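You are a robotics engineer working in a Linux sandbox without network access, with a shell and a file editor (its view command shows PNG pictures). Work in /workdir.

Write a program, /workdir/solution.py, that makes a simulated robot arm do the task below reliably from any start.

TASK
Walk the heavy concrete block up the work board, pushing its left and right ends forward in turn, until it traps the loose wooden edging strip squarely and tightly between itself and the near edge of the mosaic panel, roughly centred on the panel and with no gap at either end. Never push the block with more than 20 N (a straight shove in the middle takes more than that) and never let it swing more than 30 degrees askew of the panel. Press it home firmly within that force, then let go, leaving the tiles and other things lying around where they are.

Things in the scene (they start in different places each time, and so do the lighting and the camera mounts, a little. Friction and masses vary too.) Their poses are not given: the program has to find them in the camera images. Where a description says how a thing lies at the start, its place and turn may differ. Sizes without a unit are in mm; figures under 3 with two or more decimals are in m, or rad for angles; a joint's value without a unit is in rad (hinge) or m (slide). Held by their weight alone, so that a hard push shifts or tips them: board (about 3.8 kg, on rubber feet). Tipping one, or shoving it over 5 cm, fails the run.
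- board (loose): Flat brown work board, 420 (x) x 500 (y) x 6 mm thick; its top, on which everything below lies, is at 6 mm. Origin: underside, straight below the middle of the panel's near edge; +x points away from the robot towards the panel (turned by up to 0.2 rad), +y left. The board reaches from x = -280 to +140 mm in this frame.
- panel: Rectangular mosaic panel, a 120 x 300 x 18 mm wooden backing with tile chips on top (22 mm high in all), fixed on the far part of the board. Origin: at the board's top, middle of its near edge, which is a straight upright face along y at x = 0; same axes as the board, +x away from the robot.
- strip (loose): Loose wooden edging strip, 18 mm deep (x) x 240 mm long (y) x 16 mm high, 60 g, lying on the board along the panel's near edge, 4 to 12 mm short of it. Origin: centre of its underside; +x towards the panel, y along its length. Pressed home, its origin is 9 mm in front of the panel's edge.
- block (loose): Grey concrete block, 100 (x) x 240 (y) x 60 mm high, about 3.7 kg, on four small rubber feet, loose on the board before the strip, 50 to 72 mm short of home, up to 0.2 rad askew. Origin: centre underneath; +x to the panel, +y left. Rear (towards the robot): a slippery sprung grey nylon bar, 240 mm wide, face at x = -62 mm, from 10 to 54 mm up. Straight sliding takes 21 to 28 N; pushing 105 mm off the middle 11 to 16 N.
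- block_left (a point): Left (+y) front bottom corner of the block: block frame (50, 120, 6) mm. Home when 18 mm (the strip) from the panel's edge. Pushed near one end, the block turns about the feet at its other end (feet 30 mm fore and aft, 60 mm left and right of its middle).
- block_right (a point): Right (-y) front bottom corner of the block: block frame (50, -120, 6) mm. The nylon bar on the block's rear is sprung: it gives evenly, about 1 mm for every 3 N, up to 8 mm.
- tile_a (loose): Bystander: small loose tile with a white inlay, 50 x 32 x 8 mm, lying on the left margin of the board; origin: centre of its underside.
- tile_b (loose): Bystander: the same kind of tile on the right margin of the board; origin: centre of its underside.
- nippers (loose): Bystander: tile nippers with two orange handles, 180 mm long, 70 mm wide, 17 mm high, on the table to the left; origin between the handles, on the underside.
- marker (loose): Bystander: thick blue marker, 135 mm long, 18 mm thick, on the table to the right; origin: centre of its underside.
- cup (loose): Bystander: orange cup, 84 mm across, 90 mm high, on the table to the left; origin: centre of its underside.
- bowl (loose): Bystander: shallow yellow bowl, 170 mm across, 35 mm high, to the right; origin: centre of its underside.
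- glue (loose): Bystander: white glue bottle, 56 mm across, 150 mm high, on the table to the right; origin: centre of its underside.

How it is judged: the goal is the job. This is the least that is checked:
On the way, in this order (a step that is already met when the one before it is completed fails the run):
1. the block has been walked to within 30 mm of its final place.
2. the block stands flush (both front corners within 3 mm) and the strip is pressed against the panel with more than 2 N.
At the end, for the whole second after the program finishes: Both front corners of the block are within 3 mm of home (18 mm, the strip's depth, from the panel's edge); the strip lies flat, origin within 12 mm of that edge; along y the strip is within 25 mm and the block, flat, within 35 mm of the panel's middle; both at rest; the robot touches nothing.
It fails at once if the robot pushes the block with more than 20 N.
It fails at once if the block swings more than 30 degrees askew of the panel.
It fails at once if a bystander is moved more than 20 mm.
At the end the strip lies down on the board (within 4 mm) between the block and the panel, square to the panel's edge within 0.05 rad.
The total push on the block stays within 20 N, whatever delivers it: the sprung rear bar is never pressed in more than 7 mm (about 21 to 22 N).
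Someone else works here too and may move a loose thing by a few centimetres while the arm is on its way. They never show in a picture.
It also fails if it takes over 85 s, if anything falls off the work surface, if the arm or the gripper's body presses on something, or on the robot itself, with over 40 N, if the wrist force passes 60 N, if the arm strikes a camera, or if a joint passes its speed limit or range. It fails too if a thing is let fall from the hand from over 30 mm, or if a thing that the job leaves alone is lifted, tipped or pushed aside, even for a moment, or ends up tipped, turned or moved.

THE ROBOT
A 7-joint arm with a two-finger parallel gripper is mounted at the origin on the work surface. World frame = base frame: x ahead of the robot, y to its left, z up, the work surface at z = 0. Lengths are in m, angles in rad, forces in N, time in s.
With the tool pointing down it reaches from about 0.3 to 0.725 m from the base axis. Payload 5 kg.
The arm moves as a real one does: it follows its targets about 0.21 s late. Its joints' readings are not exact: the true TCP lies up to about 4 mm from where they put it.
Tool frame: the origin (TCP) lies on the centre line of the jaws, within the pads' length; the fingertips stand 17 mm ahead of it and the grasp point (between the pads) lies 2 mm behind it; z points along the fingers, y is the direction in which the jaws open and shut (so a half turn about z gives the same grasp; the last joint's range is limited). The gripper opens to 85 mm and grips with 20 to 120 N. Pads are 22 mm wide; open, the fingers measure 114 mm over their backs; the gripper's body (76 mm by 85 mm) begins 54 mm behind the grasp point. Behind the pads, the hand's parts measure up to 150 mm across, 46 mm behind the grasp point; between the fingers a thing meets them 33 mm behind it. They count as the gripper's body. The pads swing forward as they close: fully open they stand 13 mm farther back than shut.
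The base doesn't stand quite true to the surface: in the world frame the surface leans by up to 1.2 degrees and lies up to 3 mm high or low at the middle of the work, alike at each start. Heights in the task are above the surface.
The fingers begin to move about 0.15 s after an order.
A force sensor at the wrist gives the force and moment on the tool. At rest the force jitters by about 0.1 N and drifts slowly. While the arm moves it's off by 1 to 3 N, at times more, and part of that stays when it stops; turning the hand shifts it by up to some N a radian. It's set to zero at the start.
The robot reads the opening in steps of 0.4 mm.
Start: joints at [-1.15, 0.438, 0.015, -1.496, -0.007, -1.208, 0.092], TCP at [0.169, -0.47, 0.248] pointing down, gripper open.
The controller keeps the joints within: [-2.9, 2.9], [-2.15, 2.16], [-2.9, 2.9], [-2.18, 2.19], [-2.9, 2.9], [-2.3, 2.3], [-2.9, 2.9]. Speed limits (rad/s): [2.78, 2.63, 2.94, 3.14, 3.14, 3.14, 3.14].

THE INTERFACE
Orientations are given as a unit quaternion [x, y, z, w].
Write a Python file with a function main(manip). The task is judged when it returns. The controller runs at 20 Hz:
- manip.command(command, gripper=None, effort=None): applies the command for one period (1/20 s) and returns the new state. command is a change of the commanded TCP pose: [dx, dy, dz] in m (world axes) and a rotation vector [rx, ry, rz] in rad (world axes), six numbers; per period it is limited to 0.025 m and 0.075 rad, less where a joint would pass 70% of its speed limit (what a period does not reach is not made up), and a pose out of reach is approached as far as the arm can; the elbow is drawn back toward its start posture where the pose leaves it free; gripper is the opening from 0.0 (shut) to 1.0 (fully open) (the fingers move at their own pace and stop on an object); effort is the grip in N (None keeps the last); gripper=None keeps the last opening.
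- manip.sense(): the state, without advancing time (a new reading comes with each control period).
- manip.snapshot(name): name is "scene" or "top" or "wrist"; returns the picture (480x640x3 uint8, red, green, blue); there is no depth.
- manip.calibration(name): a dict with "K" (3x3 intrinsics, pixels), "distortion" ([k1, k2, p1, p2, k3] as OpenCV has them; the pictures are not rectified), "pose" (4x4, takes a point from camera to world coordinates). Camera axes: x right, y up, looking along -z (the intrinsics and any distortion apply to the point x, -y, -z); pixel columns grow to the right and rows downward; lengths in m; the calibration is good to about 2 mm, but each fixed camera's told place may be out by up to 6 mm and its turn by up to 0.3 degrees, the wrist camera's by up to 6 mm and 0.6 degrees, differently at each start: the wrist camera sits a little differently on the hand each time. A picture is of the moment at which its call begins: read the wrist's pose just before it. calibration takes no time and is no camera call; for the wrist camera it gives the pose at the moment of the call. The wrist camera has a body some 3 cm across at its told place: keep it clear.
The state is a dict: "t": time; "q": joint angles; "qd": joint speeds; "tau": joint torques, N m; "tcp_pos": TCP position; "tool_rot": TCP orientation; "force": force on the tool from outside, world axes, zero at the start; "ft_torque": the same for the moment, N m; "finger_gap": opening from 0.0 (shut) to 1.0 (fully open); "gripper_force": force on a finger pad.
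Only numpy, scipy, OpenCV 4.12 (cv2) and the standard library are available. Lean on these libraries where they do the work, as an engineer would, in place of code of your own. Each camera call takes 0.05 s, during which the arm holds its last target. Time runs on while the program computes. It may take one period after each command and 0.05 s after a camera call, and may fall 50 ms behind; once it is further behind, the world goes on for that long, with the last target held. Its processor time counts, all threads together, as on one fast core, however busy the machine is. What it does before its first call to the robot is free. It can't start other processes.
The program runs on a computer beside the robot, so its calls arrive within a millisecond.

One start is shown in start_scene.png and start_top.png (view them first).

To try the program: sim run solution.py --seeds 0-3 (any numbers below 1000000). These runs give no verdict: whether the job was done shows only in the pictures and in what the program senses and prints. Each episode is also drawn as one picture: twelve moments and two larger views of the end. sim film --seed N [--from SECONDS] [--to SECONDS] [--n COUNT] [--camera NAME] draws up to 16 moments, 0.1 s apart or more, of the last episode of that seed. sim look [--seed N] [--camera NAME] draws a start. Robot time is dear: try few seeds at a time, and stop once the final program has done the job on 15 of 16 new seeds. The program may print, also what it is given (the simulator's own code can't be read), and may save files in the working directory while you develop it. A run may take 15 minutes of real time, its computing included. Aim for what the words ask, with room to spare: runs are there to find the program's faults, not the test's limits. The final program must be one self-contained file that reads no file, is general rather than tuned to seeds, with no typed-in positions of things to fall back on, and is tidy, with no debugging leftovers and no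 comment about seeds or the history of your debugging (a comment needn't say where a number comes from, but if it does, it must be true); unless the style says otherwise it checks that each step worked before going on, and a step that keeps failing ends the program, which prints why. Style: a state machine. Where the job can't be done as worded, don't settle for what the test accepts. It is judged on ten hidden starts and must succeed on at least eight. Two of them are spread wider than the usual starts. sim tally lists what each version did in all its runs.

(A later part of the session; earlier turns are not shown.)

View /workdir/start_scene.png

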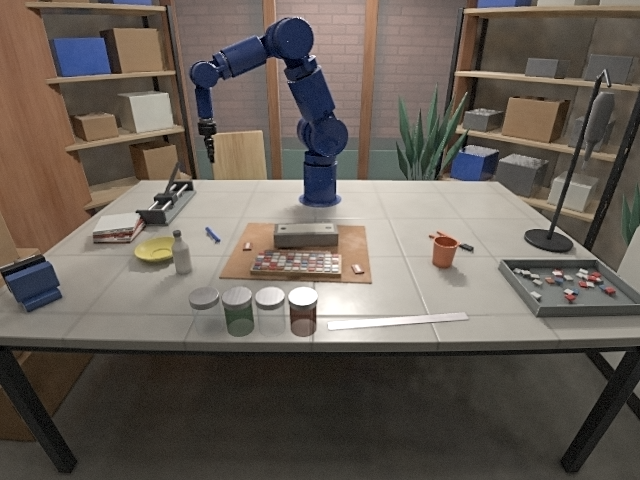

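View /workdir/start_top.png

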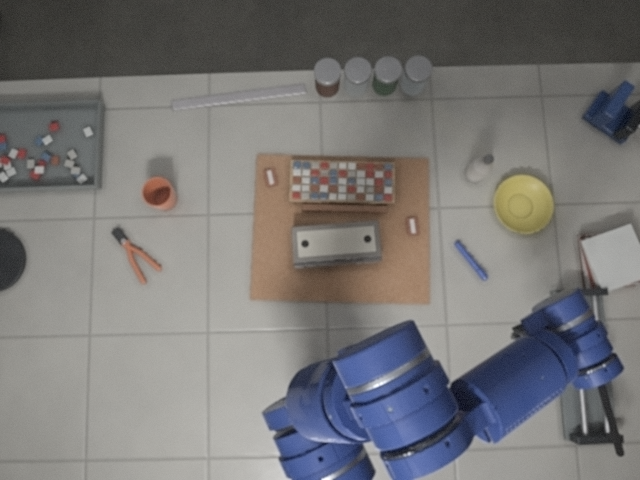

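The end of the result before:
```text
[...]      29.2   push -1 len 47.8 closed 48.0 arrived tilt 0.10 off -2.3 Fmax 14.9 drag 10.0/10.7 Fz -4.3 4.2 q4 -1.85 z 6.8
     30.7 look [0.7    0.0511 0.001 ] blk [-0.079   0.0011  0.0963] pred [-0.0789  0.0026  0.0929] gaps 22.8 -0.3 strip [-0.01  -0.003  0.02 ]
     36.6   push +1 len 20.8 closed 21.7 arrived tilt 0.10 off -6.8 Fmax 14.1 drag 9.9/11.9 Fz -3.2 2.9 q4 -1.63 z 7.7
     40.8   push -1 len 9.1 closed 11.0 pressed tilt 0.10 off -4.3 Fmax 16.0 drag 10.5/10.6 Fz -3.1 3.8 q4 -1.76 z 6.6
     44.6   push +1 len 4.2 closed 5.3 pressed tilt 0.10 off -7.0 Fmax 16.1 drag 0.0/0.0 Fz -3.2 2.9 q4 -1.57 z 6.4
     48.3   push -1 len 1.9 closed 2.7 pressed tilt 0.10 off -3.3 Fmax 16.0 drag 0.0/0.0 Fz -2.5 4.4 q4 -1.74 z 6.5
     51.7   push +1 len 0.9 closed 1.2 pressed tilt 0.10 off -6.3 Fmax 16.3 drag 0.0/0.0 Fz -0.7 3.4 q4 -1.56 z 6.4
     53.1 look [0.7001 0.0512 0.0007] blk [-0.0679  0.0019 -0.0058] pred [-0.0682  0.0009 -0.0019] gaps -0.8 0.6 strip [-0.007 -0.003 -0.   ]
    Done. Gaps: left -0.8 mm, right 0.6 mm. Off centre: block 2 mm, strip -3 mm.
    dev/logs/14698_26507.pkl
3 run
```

```bash
cd /workdir; python3 - <<'E'
s=open('solution.py').read()
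def rep(a,b):
    global s
    assert s.count(a)==1,(a,s.count(a)); s=s.replace(a,b)
rep('''        self.board, self.block = find_panel_and_block(picture, self.board)
''','''        expected = self.block
        self.board, self.block = find_panel_and_block(picture, self.board)
        if expected is not None and max(shift(expected, self.block, side) for side in (1, -1)) > SURPRISE:
            self.offsets.clear()    # they may have been felt on a block that had been moved
''')
rep('''        end = (0, self.stroke.side * DOT_Y, 0)
        if np.linalg.norm(carry(flat_frame(seen), end) - carry(flat_frame(self.block), end)) > MOVED_DISTANCE:
''','''        if shift(self.block, seen, self.stroke.side) > MOVED_DISTANCE:
''')
rep('''def angle_to_home(''','''def shift(pose, other, side):
    """Distance between two poses of the block, at the dot on one end."""
    dot = (0, side * DOT_Y, 0)
    return np.linalg.norm(carry(flat_frame(pose), dot) - carry(flat_frame(other), dot))


def angle_to_home(''')
rep("shift, turn = pose[0]","way, turn = pose[0]");rep("np.linalg.norm(shift)","np.linalg.norm(way)");rep("duration, shift, turn))","duration, way, turn))");rep("duration, shift, turn in","duration, way, turn in");rep("u * shift","u * way")
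rep("a moved block\n","a moved block\nSURPRISE = 0.006                        # likewise between a stroke's expected and seen result\n")
rep("0.020, 0.010     #","0.020, 0.012     #")
rep("TIGHT_GAP, FLUSH_GAP = 0.0005","TIGHT_GAP, FLUSH_GAP = 0.0003")
open('solution.py','w').write(s)
E
(cat solution.py dev/tail.py; sed -n '/^_dec=/,$p' dev/upset.py) > dev/upset2.py; sim run dev/upset2.py --seeds 28 | grep -v pivot | cut -c1-160; awk 'length>112' solution.py
```

```text
seed 28: ran (71.04 s, 1.59 s of it while the program computed)
  peaks (forces smoothed over 0.04 s; joint_speed as a share of its limit): {'wrist_N': 18.44, 'joint_speed': 0.33}
  printed:
      2.6 look [0.5802 0.1065 0.0007] blk [-0.1285  0.0098  0.1229] pred None gaps 75.6 46.1 strip [-0.019 -0.003  0.02 ]
    UPSET: block really 22 mm nearer the robot
    descend: the block has been moved
      5.2 look [0.5806 0.1063 0.0004] blk [-0.1286  0.0091  0.1264] pred [-0.1065  0.0098  0.1229] gaps 76.1 45.9 strip [-0.019 -0.003 -0.   ]
    UPSET: block really 22 mm to the right
    descend: the block has been moved
      8.4 look [0.5809 0.1061 0.0003] blk [-0.1283  0.0094  0.1263] pred [-0.1286  0.0311  0.1264] gaps 75.8 45.6 strip [-0.019 -0.003  0.02 ]
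    UPSET: block really 20 mm further on
     16.7   push +1 len 45.3 closed 41.7 swung tilt 0.10 off 16.1 Fmax 12.4 drag 10.4/12.4 Fz -4.0 1.8 q4 -2.01 z 9.9
     18.2 look [0.5807 0.106  0.0012] blk [-0.1155  0.0058 -0.1503] pred [-0.1352  0.0082 -0.1737] gaps 30.0 66.0 strip [-0.019 -0.002  0.02 ]
     23.9   push +1 len 22.6 closed 19.3 swung tilt 0.10 off -3.1 Fmax 10.2 drag 9.3/9.9 Fz -3.3 0.7 q4 -1.79 z 6.4
     25.4 look [0.5806 0.1059 0.0011] blk [-0.1098  0.0064 -0.2945] pred [-0.1091  0.0038 -0.3   ] gaps 9.2 78.8 strip [-0.018 -0.004 -0.   ]
     33.9   push -1 len 72.1 closed 70.6 arrived tilt -0.06 off -0.7 Fmax 13.4 drag 9.3/9.9 Fz -4.2 2.1 q4 -2.09 z 8.2
     35.3 look [0.5809 0.1062 0.0007] blk [-0.0896  0.0033  0.1928] pred [-0.089   0.0067  0.1829] gaps 45.5 -0.5 strip [-0.01  -0.002  0.02 ]
     42.2   push +1 len 41.3 closed 42.3 arrived tilt 0.10 off -4.4 Fmax 18.9 drag 9.8/11.0 Fz -5.3 2.6 q4 -1.91 z 6.5
     43.7 look [0.5808 0.1064 0.0005] blk [-0.0775  0.004  -0.0863] pred [-0.0775  0.0032 -0.081 ] gaps -0.6 20.1 strip [-0.01  -0.004 -0.   ]
     49.4   push -1 len 18.3 closed 18.2 arrived tilt 0.07 off -1.7 Fmax 14.0 drag 9.6/9.8 Fz -3.0 2.3 q4 -2.09 z 6.8
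     53.6   push +1 len 7.7 closed 9.2 pressed tilt 0.10 off -4.9 Fmax 16.7 drag 0.0/0.0 Fz -3.0 4.8 q4 -1.78 z 6.6
     57.5   push -1 len 3.6 closed 4.6 pressed tilt 0.10 off -2.6 Fmax 16.0 drag 0.0/0.0 Fz -3.0 3.1 q4 -2.11 z 6.8
     61.1   push +1 len 1.6 closed 2.1 pressed tilt 0.10 off -4.0 Fmax 16.2 drag 0.0/0.0 Fz -2.5 4.6 q4 -1.76 z 6.4
     64.6   push -1 len 0.8 closed 1.0 pressed tilt 0.10 off -1.9 Fmax 16.6 drag 0.0/0.0 Fz -2.3 1.1 q4 -2.10 z 6.6
     68.0   push +1 len 0.4 closed 0.6 pressed tilt 0.10 off -3.8 Fmax 16.5 drag 0.0/0.0 Fz -1.1 5.3 q4 -1.75 z 6.4
     69.5 look [0.581  0.1065 0.0002] blk [-0.068   0.0031 -0.0012] pred [-0.0681  0.0042 -0.0007] gaps -0.2 0.1 strip [-0.008 -0.004 -0.   ]
    Done. Gaps: left -0.2 mm, right 0.1 mm. Off centre: block 3 mm, strip -4 mm.
    dev/logs/14867_26592.pkl
seed 28 drawn, picture: /workdir/pics/film_22_28.png
1 run
```

```bash
cd /workdir/dev; python3 - <<'E'
import pickle,sys,numpy as np,cv2
from plot import plot
o=[]
for f,a,b in(('14867_26592',40.0,42.2),('14867_26592',31.5,33.9),('14698_26507',34.3,36.6)):
    log,pics=pickle.load(open(f'logs/{f}.pkl','rb'))
    log=[l for l in log if a<l[2]['t']<b];t=np.array([l[2]['t'] for l in log])
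    Q=np.array([l[2]['qd'] for l in log]);C=np.array([l[1] for l in log])
    plot(t,[('F',[list(-l[3])+[np.linalg.norm(l[3])] for l in log]),('vcmd',np.clip(np.diff(C,axis=0,prepend=C[:1])*2e4,-30,30)),('v',np.clip(np.gradient([l[2]['tcp_pos'] for l in log],axis=0)*2e4,-30,30)),('qd 1 2 4 6 3',np.clip(Q[:,[0,1,3,5,2]],-.1,.1))],'p.png',W=640);o.append(cv2.imread('p.png'))
cv2.imwrite('p.png',np.hstack(o))
E
```

View /workdir/dev/p.png

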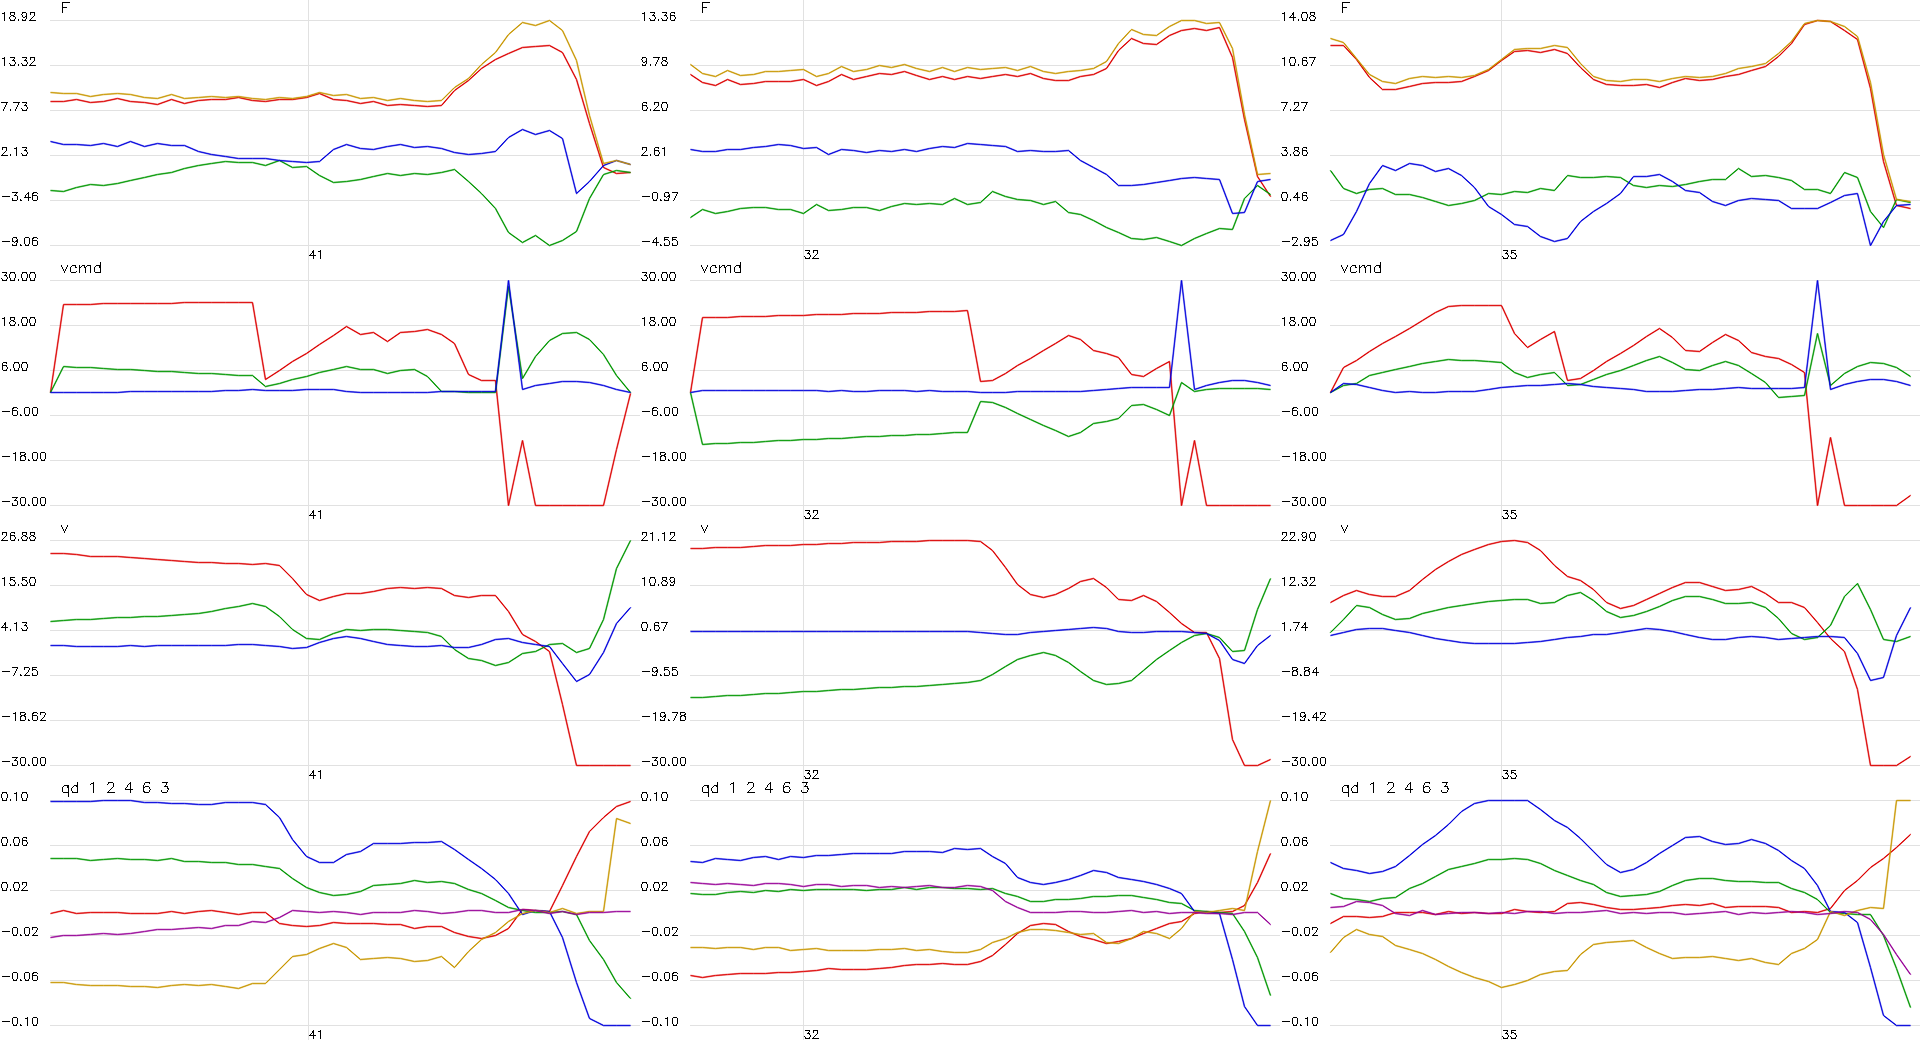

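```bash
cd /workdir; python3 - <<'E'
s=open('solution.py').read()
def rep(a,b):
    global s
    assert s.count(a)==1,(a,s.count(a)); s=s.replace(a,b)
rep('''            fastest = min(FAST_PUSH * PERIOD, on_its_way''','''            speed = NEAR_PUSH if moving and not clear else FAST_PUSH
            fastest = min(speed * PERIOD, on_its_way''')
rep("FAST_PUSH, SLOW_PUSH = 0.022, 0.003         # m/s\n","FAST_PUSH, NEAR_PUSH = 0.022, 0.008         # m/s at most: in the clear; near home\nSLOW_PUSH = 0.003                           # m/s at least, or the joints stick\n")
open('solution.py','w').write(s)
E
sim run solution.py --seeds 100-103
```

```text
seed 100: ran (59.33 s, 0.97 s of it while the program computed)
  peaks (forces smoothed over 0.04 s; joint_speed as a share of its limit): {'wrist_N': 16.21, 'joint_speed': 0.36}
  printed:
    Done. Gaps: left -0.1 mm, right -0.3 mm. Off centre: block -7 mm, strip 1 mm.
seed 101: ran (54.39 s, 0.94 s of it while the program computed)
  peaks (forces smoothed over 0.04 s; joint_speed as a share of its limit): {'wrist_N': 16.22, 'joint_speed': 0.37}
  printed:
    Done. Gaps: left -0.7 mm, right -0.4 mm. Off centre: block -7 mm, strip 6 mm.
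seed 102: ran (51.78 s, 0.78 s of it while the program computed)
  peaks (forces smoothed over 0.04 s; joint_speed as a share of its limit): {'wrist_N': 16.84, 'joint_speed': 0.38}
  printed:
    Done. Gaps: left -0.8 mm, right -0.3 mm. Off centre: block -5 mm, strip 1 mm.
seed 103: ran (58.55 s, 1.0 s of it while the program computed)
  peaks (forces smoothed over 0.04 s; joint_speed as a share of its limit): {'wrist_N': 16.72, 'joint_speed': 0.33}
  printed:
    Done. Gaps: left 0.1 mm, right -0.4 mm. Off centre: block -1 mm, strip -8 mm.
seed 100 drawn, picture: /workdir/pics/film_26_100.png
seed 101 drawn, picture: /workdir/pics/film_26_101.png
seed 102 drawn, picture: /workdir/pics/film_26_102.png
seed 103 drawn, picture: /workdir/pics/film_26_103.png
4 run
```

```bash
cd /workdir; sim run solution.py --seeds 104-107 | grep -v drawn; sim run solution.py --seeds 108-111 | grep -v drawn
```

View /workdir/pics/film_26_100.png

```text
seed 104: ran (58.38 s, 0.93 s of it while the program computed)
  peaks (forces smoothed over 0.04 s; joint_speed as a share of its limit): {'wrist_N': 16.54, 'joint_speed': 0.31}
  printed:
    Done. Gaps: left -0.4 mm, right -0.3 mm. Off centre: block 6 mm, strip 5 mm.
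seed 105: ran (58.91 s, 0.96 s of it while the program computed)
  peaks (forces smoothed over 0.04 s; joint_speed as a share of its limit): {'wrist_N': 16.15, 'joint_speed': 0.36}
  printed:
    Done. Gaps: left -0.1 mm, right -0.8 mm. Off centre: block -7 mm, strip -5 mm.
seed 106: ran (59.83 s, 0.97 s of it while the program computed)
  peaks (forces smoothed over 0.04 s; joint_speed as a share of its limit): {'wrist_N': 16.39, 'joint_speed': 0.34}
  printed:
    Done. Gaps: left -0.1 mm, right -0.7 mm. Off centre: block -11 mm, strip -4 mm.
seed 107: ran (66.48 s, 1.18 s of it while the program computed)
  peaks (forces smoothed over 0.04 s; joint_speed as a share of its limit): {'wrist_N': 16.21, 'joint_speed': 0.34}
  printed:
    Done. Gaps: left -0.2 mm, right -0.3 mm. Off centre: block 6 mm, strip -9 mm.
4 run
seed 108: ran (59.3 s, 0.95 s of it while the program computed)
  peaks (forces smoothed over 0.04 s; joint_speed as a share of its limit): {'wrist_N': 16.78, 'joint_speed': 0.38}
  printed:
    Done. Gaps: left -0.3 mm, right 0.1 mm. Off centre: block 2 mm, strip -6 mm.
seed 109: ran (58.46 s, 0.96 s of it while the program computed)
  peaks (forces smoothed over 0.04 s; joint_speed as a share of its limit): {'wrist_N': 16.65, 'joint_speed': 0.37}
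  printed:
    Done. Gaps: left -1.1 mm, right 0.0 mm. Off centre: block 9 mm, strip -6 mm.
seed 110: ran (62.05 s, 0.95 s of it while the program computed)
  peaks (forces smoothed over 0.04 s; joint_speed as a share of its limit): {'wrist_N': 16.7, 'joint_speed': 0.34}
  printed:
    Done. Gaps: left -0.5 mm, right -0.4 mm. Off centre: block 1 mm, strip 6 mm.
seed 111: ran (65.63 s, 1.18 s of it while the program computed)
  peaks (forces smoothed over 0.04 s; joint_speed as a share of its limit): {'wrist_N': 16.39, 'joint_speed': 0.31}
  printed:
    Done. Gaps: left -0.7 mm, right -0.3 mm. Off centre: block -4 mm, strip -5 mm.
4 run
```

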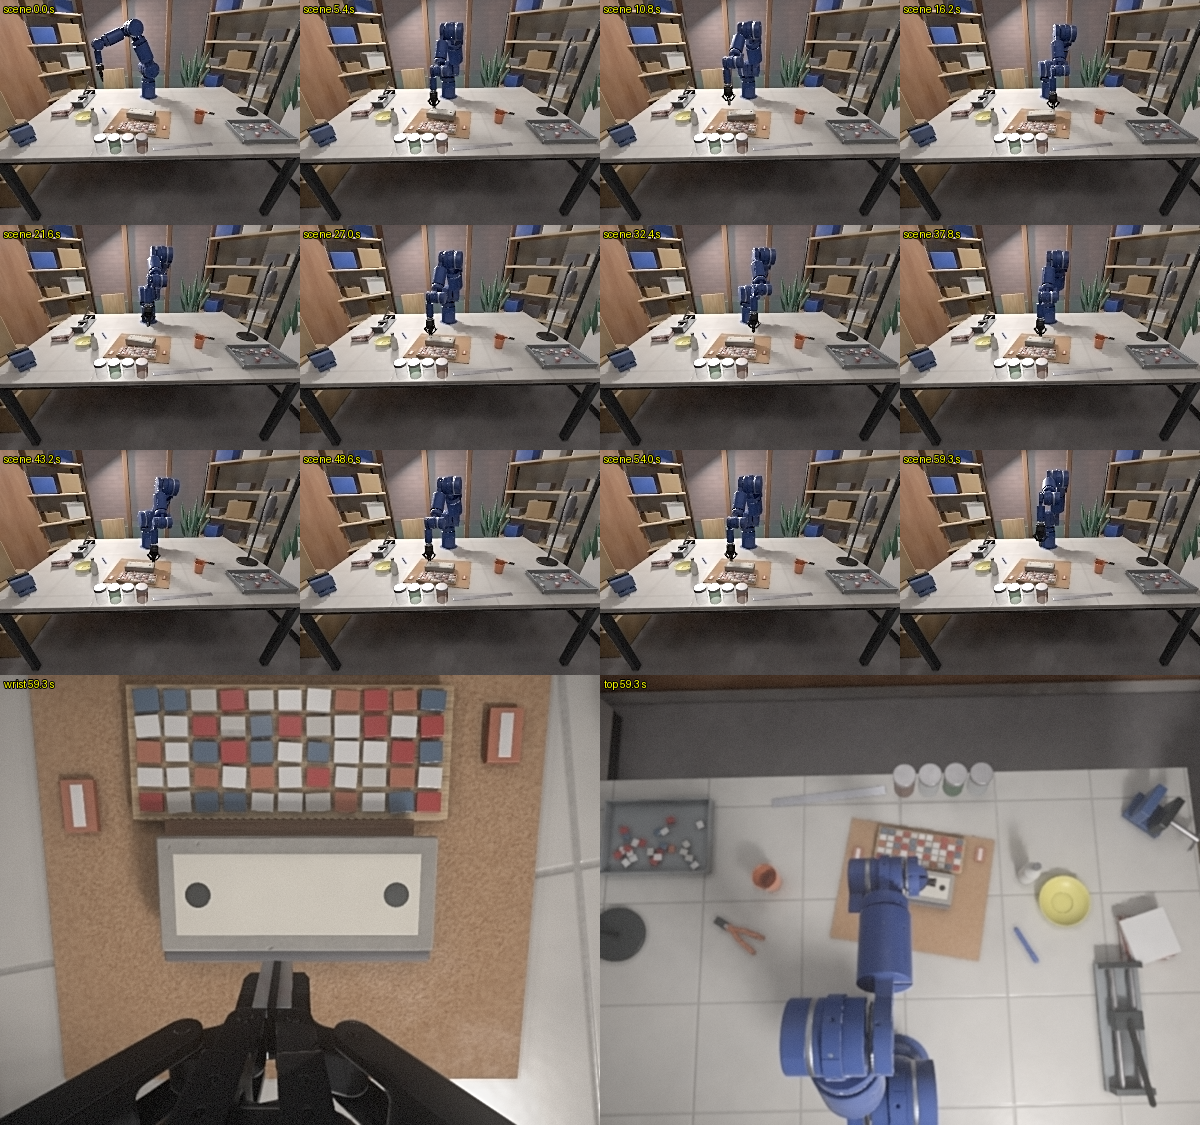

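```bash
cd /workdir; sim run solution.py --seeds 112-115 | grep -v drawn; for s in $(seq 100 115); do sim look --seed $s --camera top >/dev/null; done; python3 - <<'E'
import cv2,glob,numpy as np
W=[];D=[]
for s in range(100,116):
    f=cv2.imread(glob.glob(f'pics/film_*_{s}.png')[0]);W.append(cv2.resize(f[675:1000,30:570],(480,289)))
    e=cv2.resize(f[675:,600:],(640,480));a=cv2.imread(f'pics/look_{s}.png')
    g=lambda i:cv2.cvtColor(i,cv2.COLOR_BGR2GRAY)
    D.append(np.dstack([g(e),g(e),g(a)])[60:350,90:570])
for n,I in(('m',W),('s',D)): cv2.imwrite(f'dev/{n}.png',np.vstack([np.hstack(I[k:k+4]) for k in range(0,16,4)]))
E
sim tally | tail -8
```

View /workdir/dev/m.png

View /workdir/dev/s.png

```text
seed 112: ran (59.72 s, 0.97 s of it while the program computed)
  peaks (forces smoothed over 0.04 s; joint_speed as a share of its limit): {'wrist_N': 16.74, 'joint_speed': 0.33}
  printed:
    Done. Gaps: left -0.2 mm, right 0.3 mm. Off centre: block 4 mm, strip 1 mm.
seed 113: ran (60.55 s, 1.0 s of it while the program computed)
  peaks (forces smoothed over 0.04 s; joint_speed as a share of its limit): {'wrist_N': 16.48, 'joint_speed': 0.33}
  printed:
    Done. Gaps: left -0.3 mm, right -0.2 mm. Off centre: block 3 mm, strip 8 mm.
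seed 114: ran (52.0 s, 0.75 s of it while the program computed)
  peaks (forces smoothed over 0.04 s; joint_speed as a share of its limit): {'wrist_N': 16.57, 'joint_speed': 0.3}
  printed:
    Done. Gaps: left 0.1 mm, right -0.1 mm. Off centre: block -9 mm, strip 3 mm.
seed 115: ran (60.24 s, 0.99 s of it while the program computed)
  peaks (forces smoothed over 0.04 s; joint_speed as a share of its limit): {'wrist_N': 16.19, 'joint_speed': 0.33}
  printed:
    Done. Gaps: left 0.1 mm, right -0.4 mm. Off centre: block -1 mm, strip -6 mm.
4 run
version 5, dev/logged.py: 1 runs, on seeds 1; peak wrist force 18 N, highest fall 0 mm, largest shift of a thing to be left alone 0 mm
version 6, dev/logged.py: 3 runs, on seeds 16,18-19; peak wrist force 18 N, highest fall 0 mm, largest shift of a thing to be left alone 0 mm
version 7, dev/logged.py: 4 runs, on seeds 2-5; peak wrist force 18 N, highest fall 0 mm, largest shift of a thing to be left alone 0 mm
version 8, dev/logged.py: 4 runs, on seeds 2,5-7; peak wrist force 17 N, highest fall 0 mm, largest shift of a thing to be left alone 0 mm
version 9, dev/upset.py: 1 runs, on seeds 28; peak wrist force 61 N, highest fall 0 mm, largest shift of a thing to be left alone 0 mm
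version 10, dev/logged.py: 3 runs, on seeds 31-33; peak wrist force 17 N, highest fall 0 mm, largest shift of a thing to be left alone 0 mm
version 11, dev/upset2.py: 1 runs, on seeds 28; peak wrist force 18 N, highest fall 0 mm, largest shift of a thing to be left alone 0 mm
version 12, solution.py as it stands: 16 runs, on seeds 100-115; peak wrist force 17 N, highest fall 0 mm, largest shift of a thing to be left alone 0 mm
[ WARN:0@0.044] global loadsave.cpp:275 findDecoder imread_('pics/look_100.png'): can't open/read file: check file path/integrity
Traceback (most recent call last):
  File "<stdin>", line 7, in <module>
  File "<stdin>", line 6, in <lambda>
cv2.error: OpenCV(4.12.0) /io/opencv/modules/imgproc/src/color.cpp:199: error: (-215:Assertion failed) !_src.empty() in function 'cvtColor'
```

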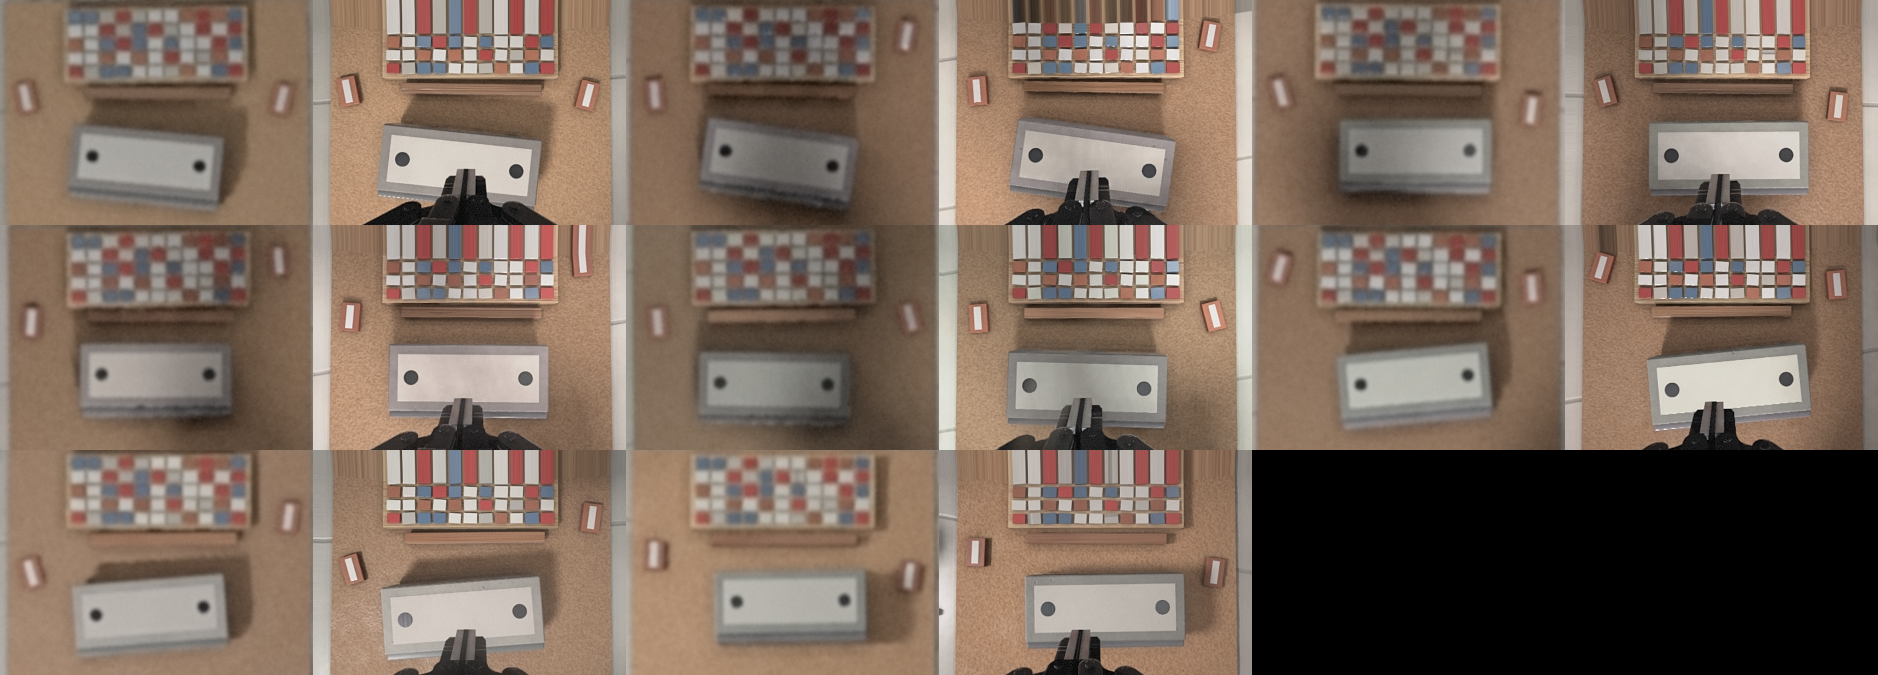

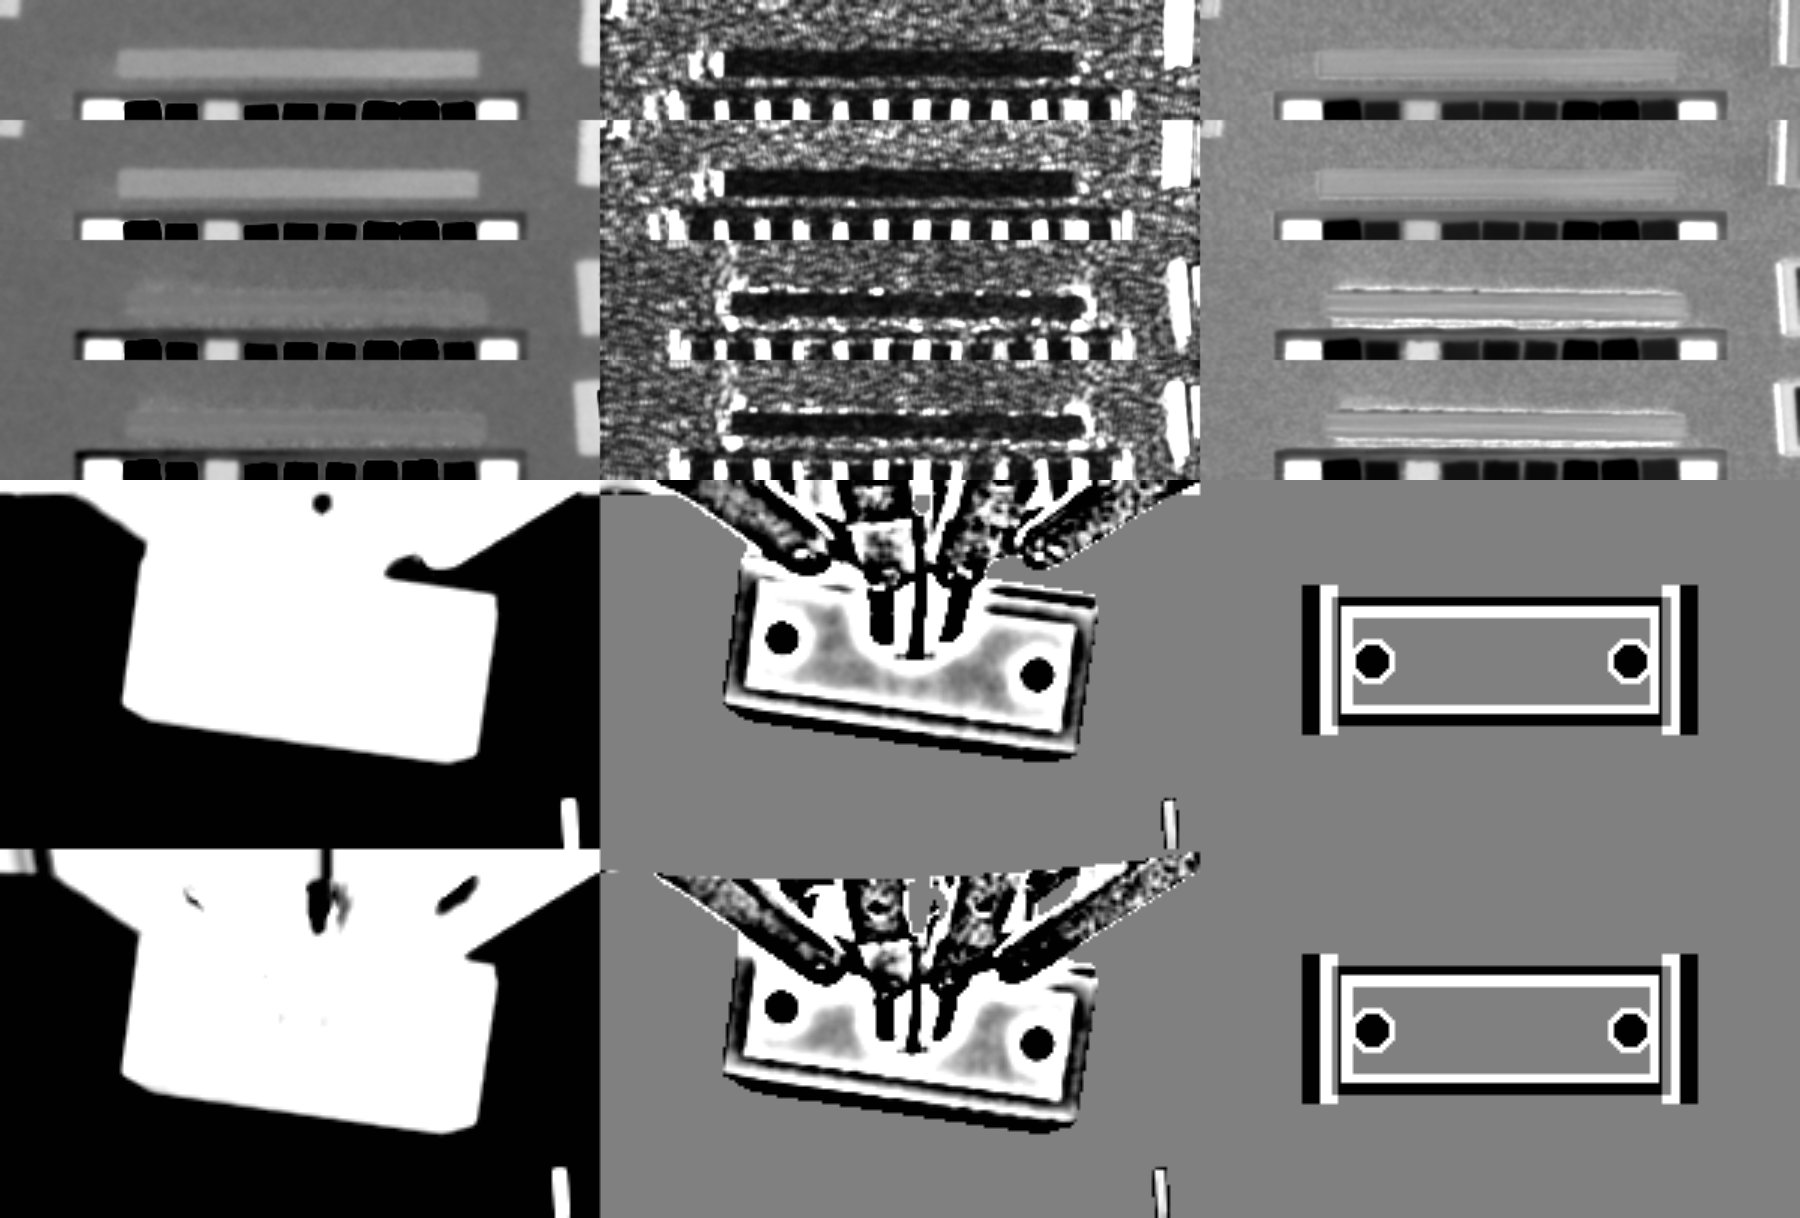

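```bash
cd /workdir; python3 - <<'E'
import cv2,glob,numpy as np,subprocess
W=[];D=[]
for s in range(100,116):
    f=cv2.imread(glob.glob(f'pics/film_*_{s}.png')[0]);W.append(cv2.resize(f[675:1000,30:570],(480,289)))
    p=subprocess.run(['sim','look','--seed',str(s),'--camera','top'],capture_output=True,text=True).stdout.split()[-1]
    e=cv2.resize(f[675:,600:],(640,480));a=cv2.imread(p)
    g=lambda i:cv2.cvtColor(i,cv2.COLOR_BGR2GRAY)
    D.append(np.dstack([g(e),g(e),g(a)])[60:350,90:570])
for n,I in(('ends',W),('diff',D)): cv2.imwrite(f'dev/{n}.png',np.vstack([np.hstack(I[k:k+4]) for k in range(0,16,4)]))
E
sim tally | head -5; grep -n -i 'seed\|open(\|pickle\|debug' solution.py; sed -n '/^    def descend/,$p' solution.py
```

View /workdir/dev/ends.png

View /workdir/dev/diff.png

```text
version 1, dev/probe.py: 1 runs, on seeds 0; peak wrist force 0 N, highest fall 0 mm, largest shift of a thing to be left alone 0 mm
version 2, dev/probe2.py: 2 runs, on seeds 1-2; peak wrist force 1 N, highest fall 0 mm, largest shift of a thing to be left alone 0 mm
version 3, dev/logged.py: 1 runs, on seeds 1; peak wrist force 16 N, highest fall 0 mm, largest shift of a thing to be left alone 0 mm
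version 4, dev/logged.py: 1 runs, on seeds 1; peak wrist force 17 N, highest fall 0 mm, largest shift of a thing to be left alone 0 mm
version 5, dev/logged.py: 1 runs, on seeds 1; peak wrist force 18 N, highest fall 0 mm, largest shift of a thing to be left alone 0 mm
    def descend(self):
        """Come down behind the bar, after making sure that nobody has moved the block."""
        self.arm.move(self.stroke.start(HOVER_HEIGHT))
        self.arm.settle(5)
        seen = spot_block(self.arm.picture("wrist"), self.board, self.block[2] + np.array([-0.04, 0, 0.04]))
        if shift(self.block, seen, self.stroke.side) > MOVED_DISTANCE:
            raise StepFailed("the block has been moved")
        self.arm.move(self.stroke.start(), speed=0.15)
        return self.push

    def cross(self):
        """Go along behind the bar to its other end."""
        side = -self.stroke.side
        self.new_stroke(side, angle_to_home(self.block, side))
        self.arm.move(self.stroke.start())
        return self.push

    def push(self):
        """Swing one end forward: through the planned angle, or until it is pressed home."""
        stroke = self.stroke
        self.arm.settle(9)
        self.arm.tare()
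        outcome = stroke.drive(self.arm, self.press_force)
        if outcome not in ("swung", "arrived", "pressed"):
            self.press_force = PRESS_FORCE[1]
            raise StepFailed(outcome)
        self.failures = 0
        self.offsets[stroke.side] = stroke.offset + stroke.touch
        self.block = swing(stroke.pose, stroke.side, stroke.length / LEVER)
        if len(stroke.drag) > 10:
            self.press_force = np.clip(np.median(stroke.drag) + 5.5, *PRESS_FORCE)
        if outcome == "swung" or widest_gap(self.block) > BLIND_GAP:
            return self.look
        if outcome == "pressed":
            self.pressed.add(stroke.side)
        tight = len(self.pressed) == 2 and widest_gap(self.block) < TIGHT_GAP
        return self.look if tight or self.arm.state["t"] > LAST_STROKE_TIME else self.cross

    def report(self):
        left, right = gap(self.block, 1), gap(self.block, -1)
        trapped = min(left, right) > -0.003 and self.strip[0] > -0.012 and abs(self.strip[2]) < 0.05
        centred = abs(self.block[1]) < BLOCK_OFF_CENTRE and abs(self.strip[1]) < STRIP_OFF_CENTRE
        faults = [text for ok, text in ((self.is_home(), "the block is not pressed home"),
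                                        (trapped, "the strip is not squarely trapped"),
                                        (centred, "the work is off centre")) if not ok]
        print("Not done: " + ", ".join(faults) + "." if faults else "Done.",
              f"Gaps: left {1000 * left:.1f} mm, right {1000 * right:.1f} mm.",
              f"Off centre: block {1000 * self.block[1]:.0f} mm, strip {1000 * self.strip[1]:.0f} mm.")

    def give_up(self):
        if self.board is not None and self.way_up():
            self.arm.move(*self.way_up())
            self.arm.settle(4)


def main(manip):
    Job(manip).run()
```

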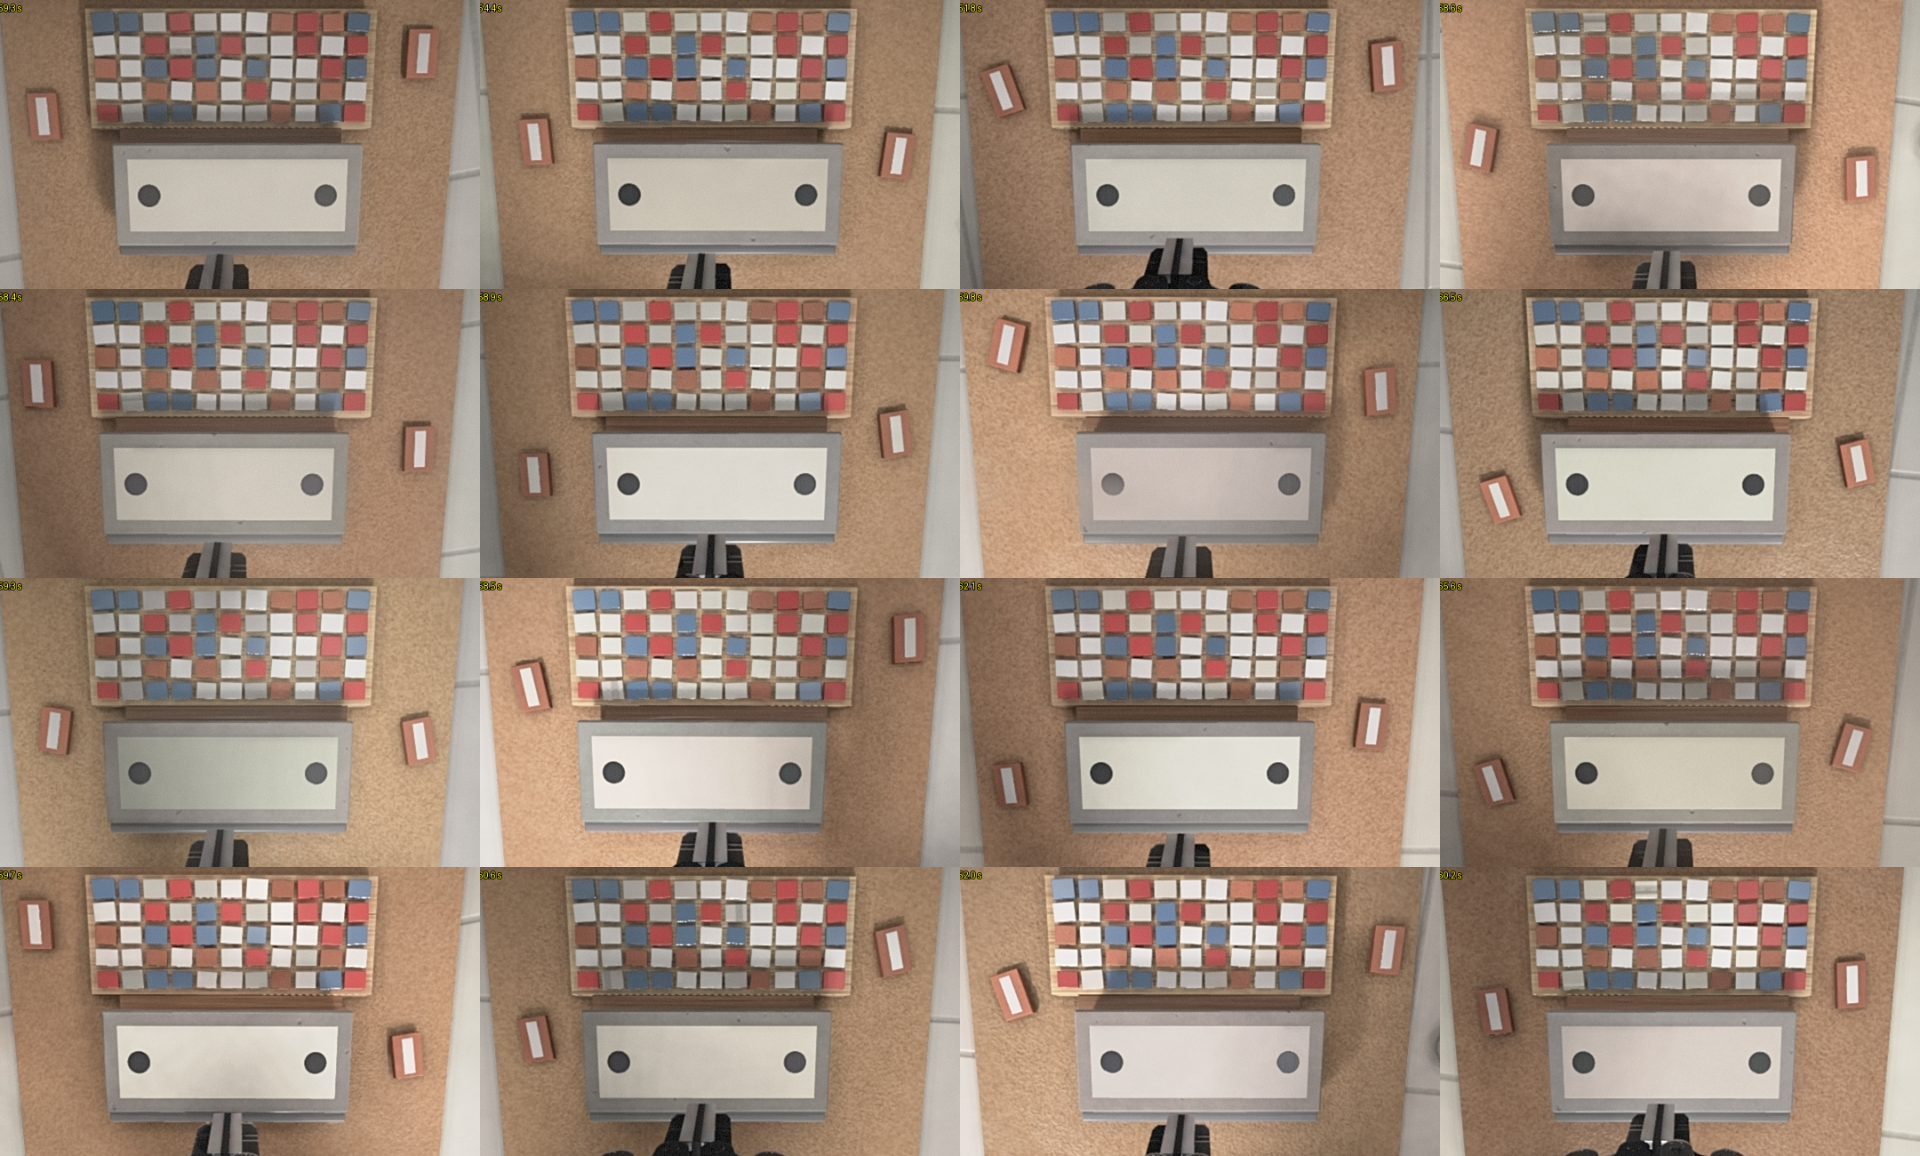

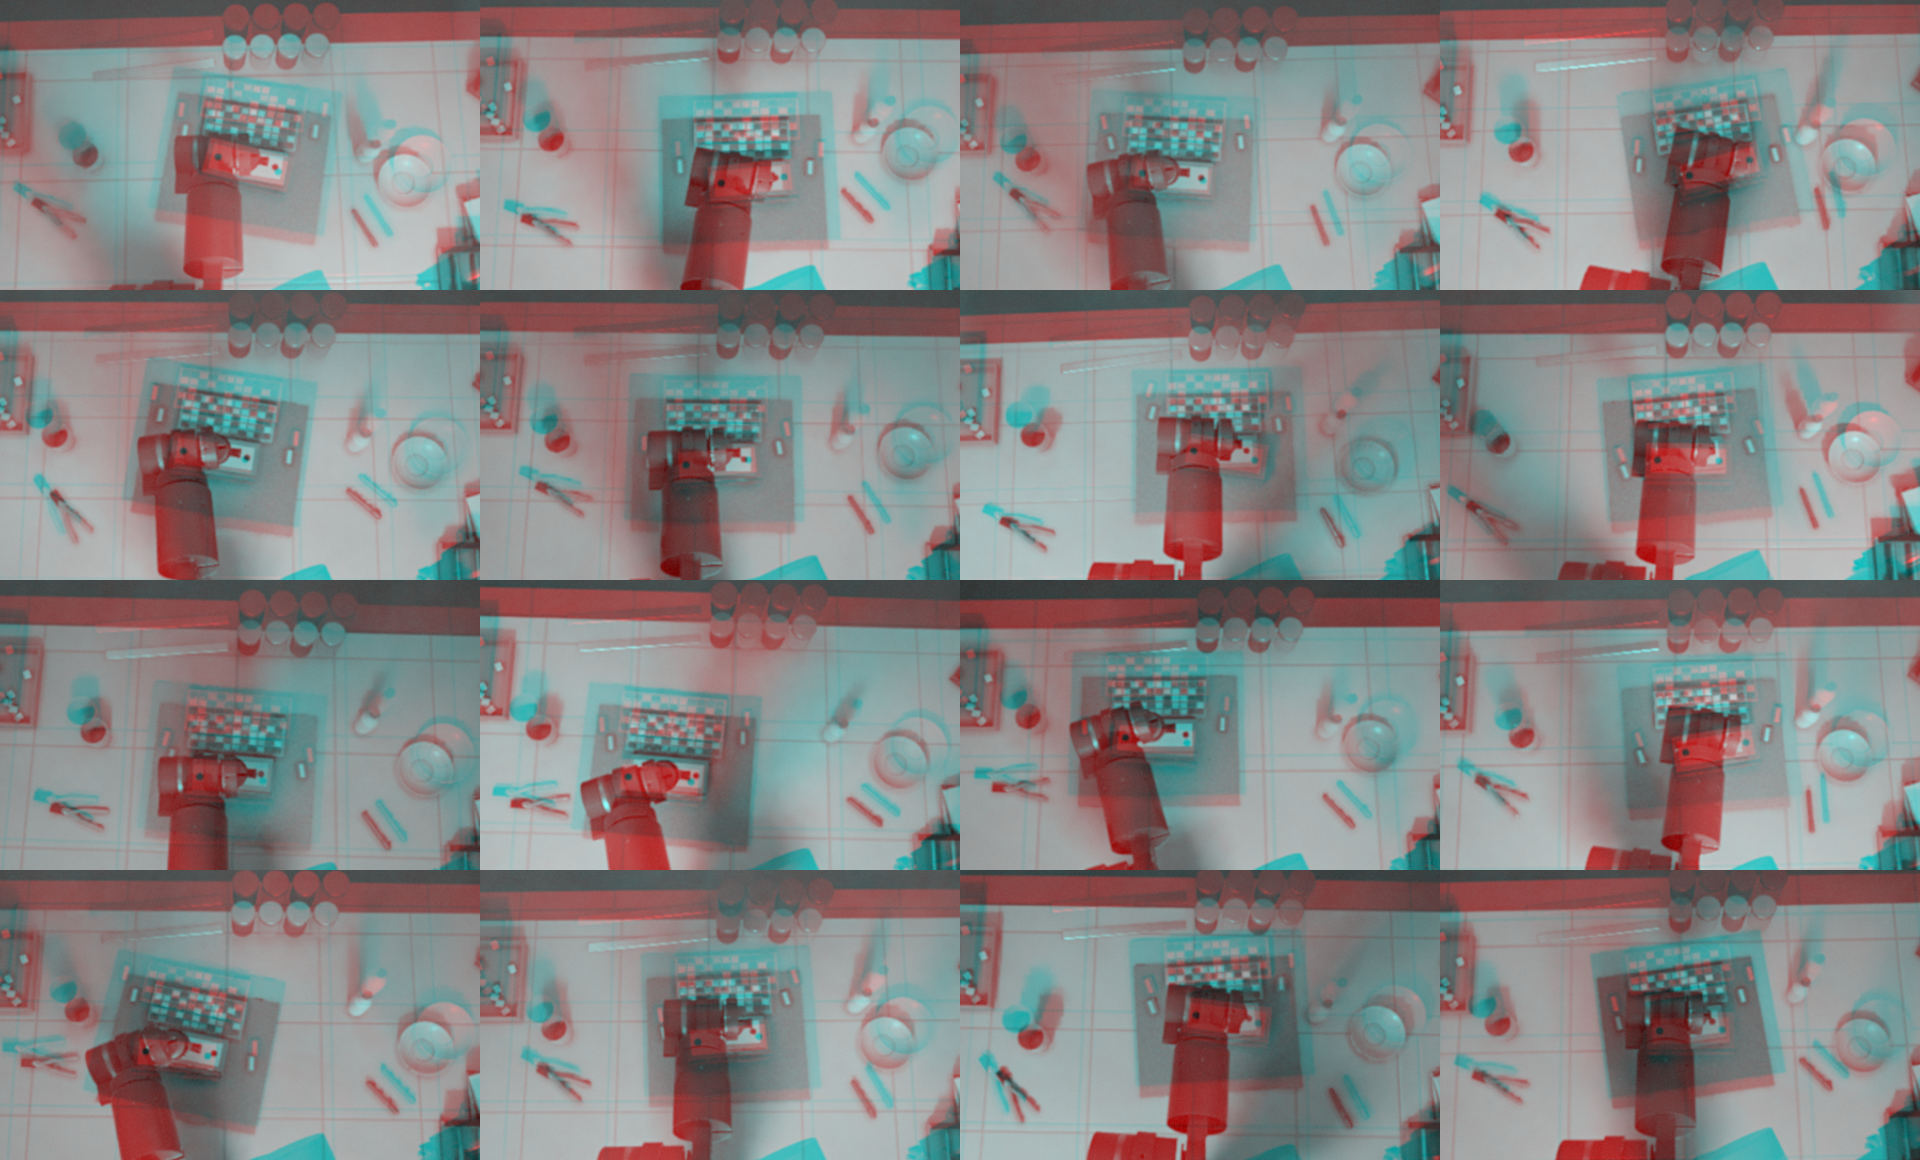

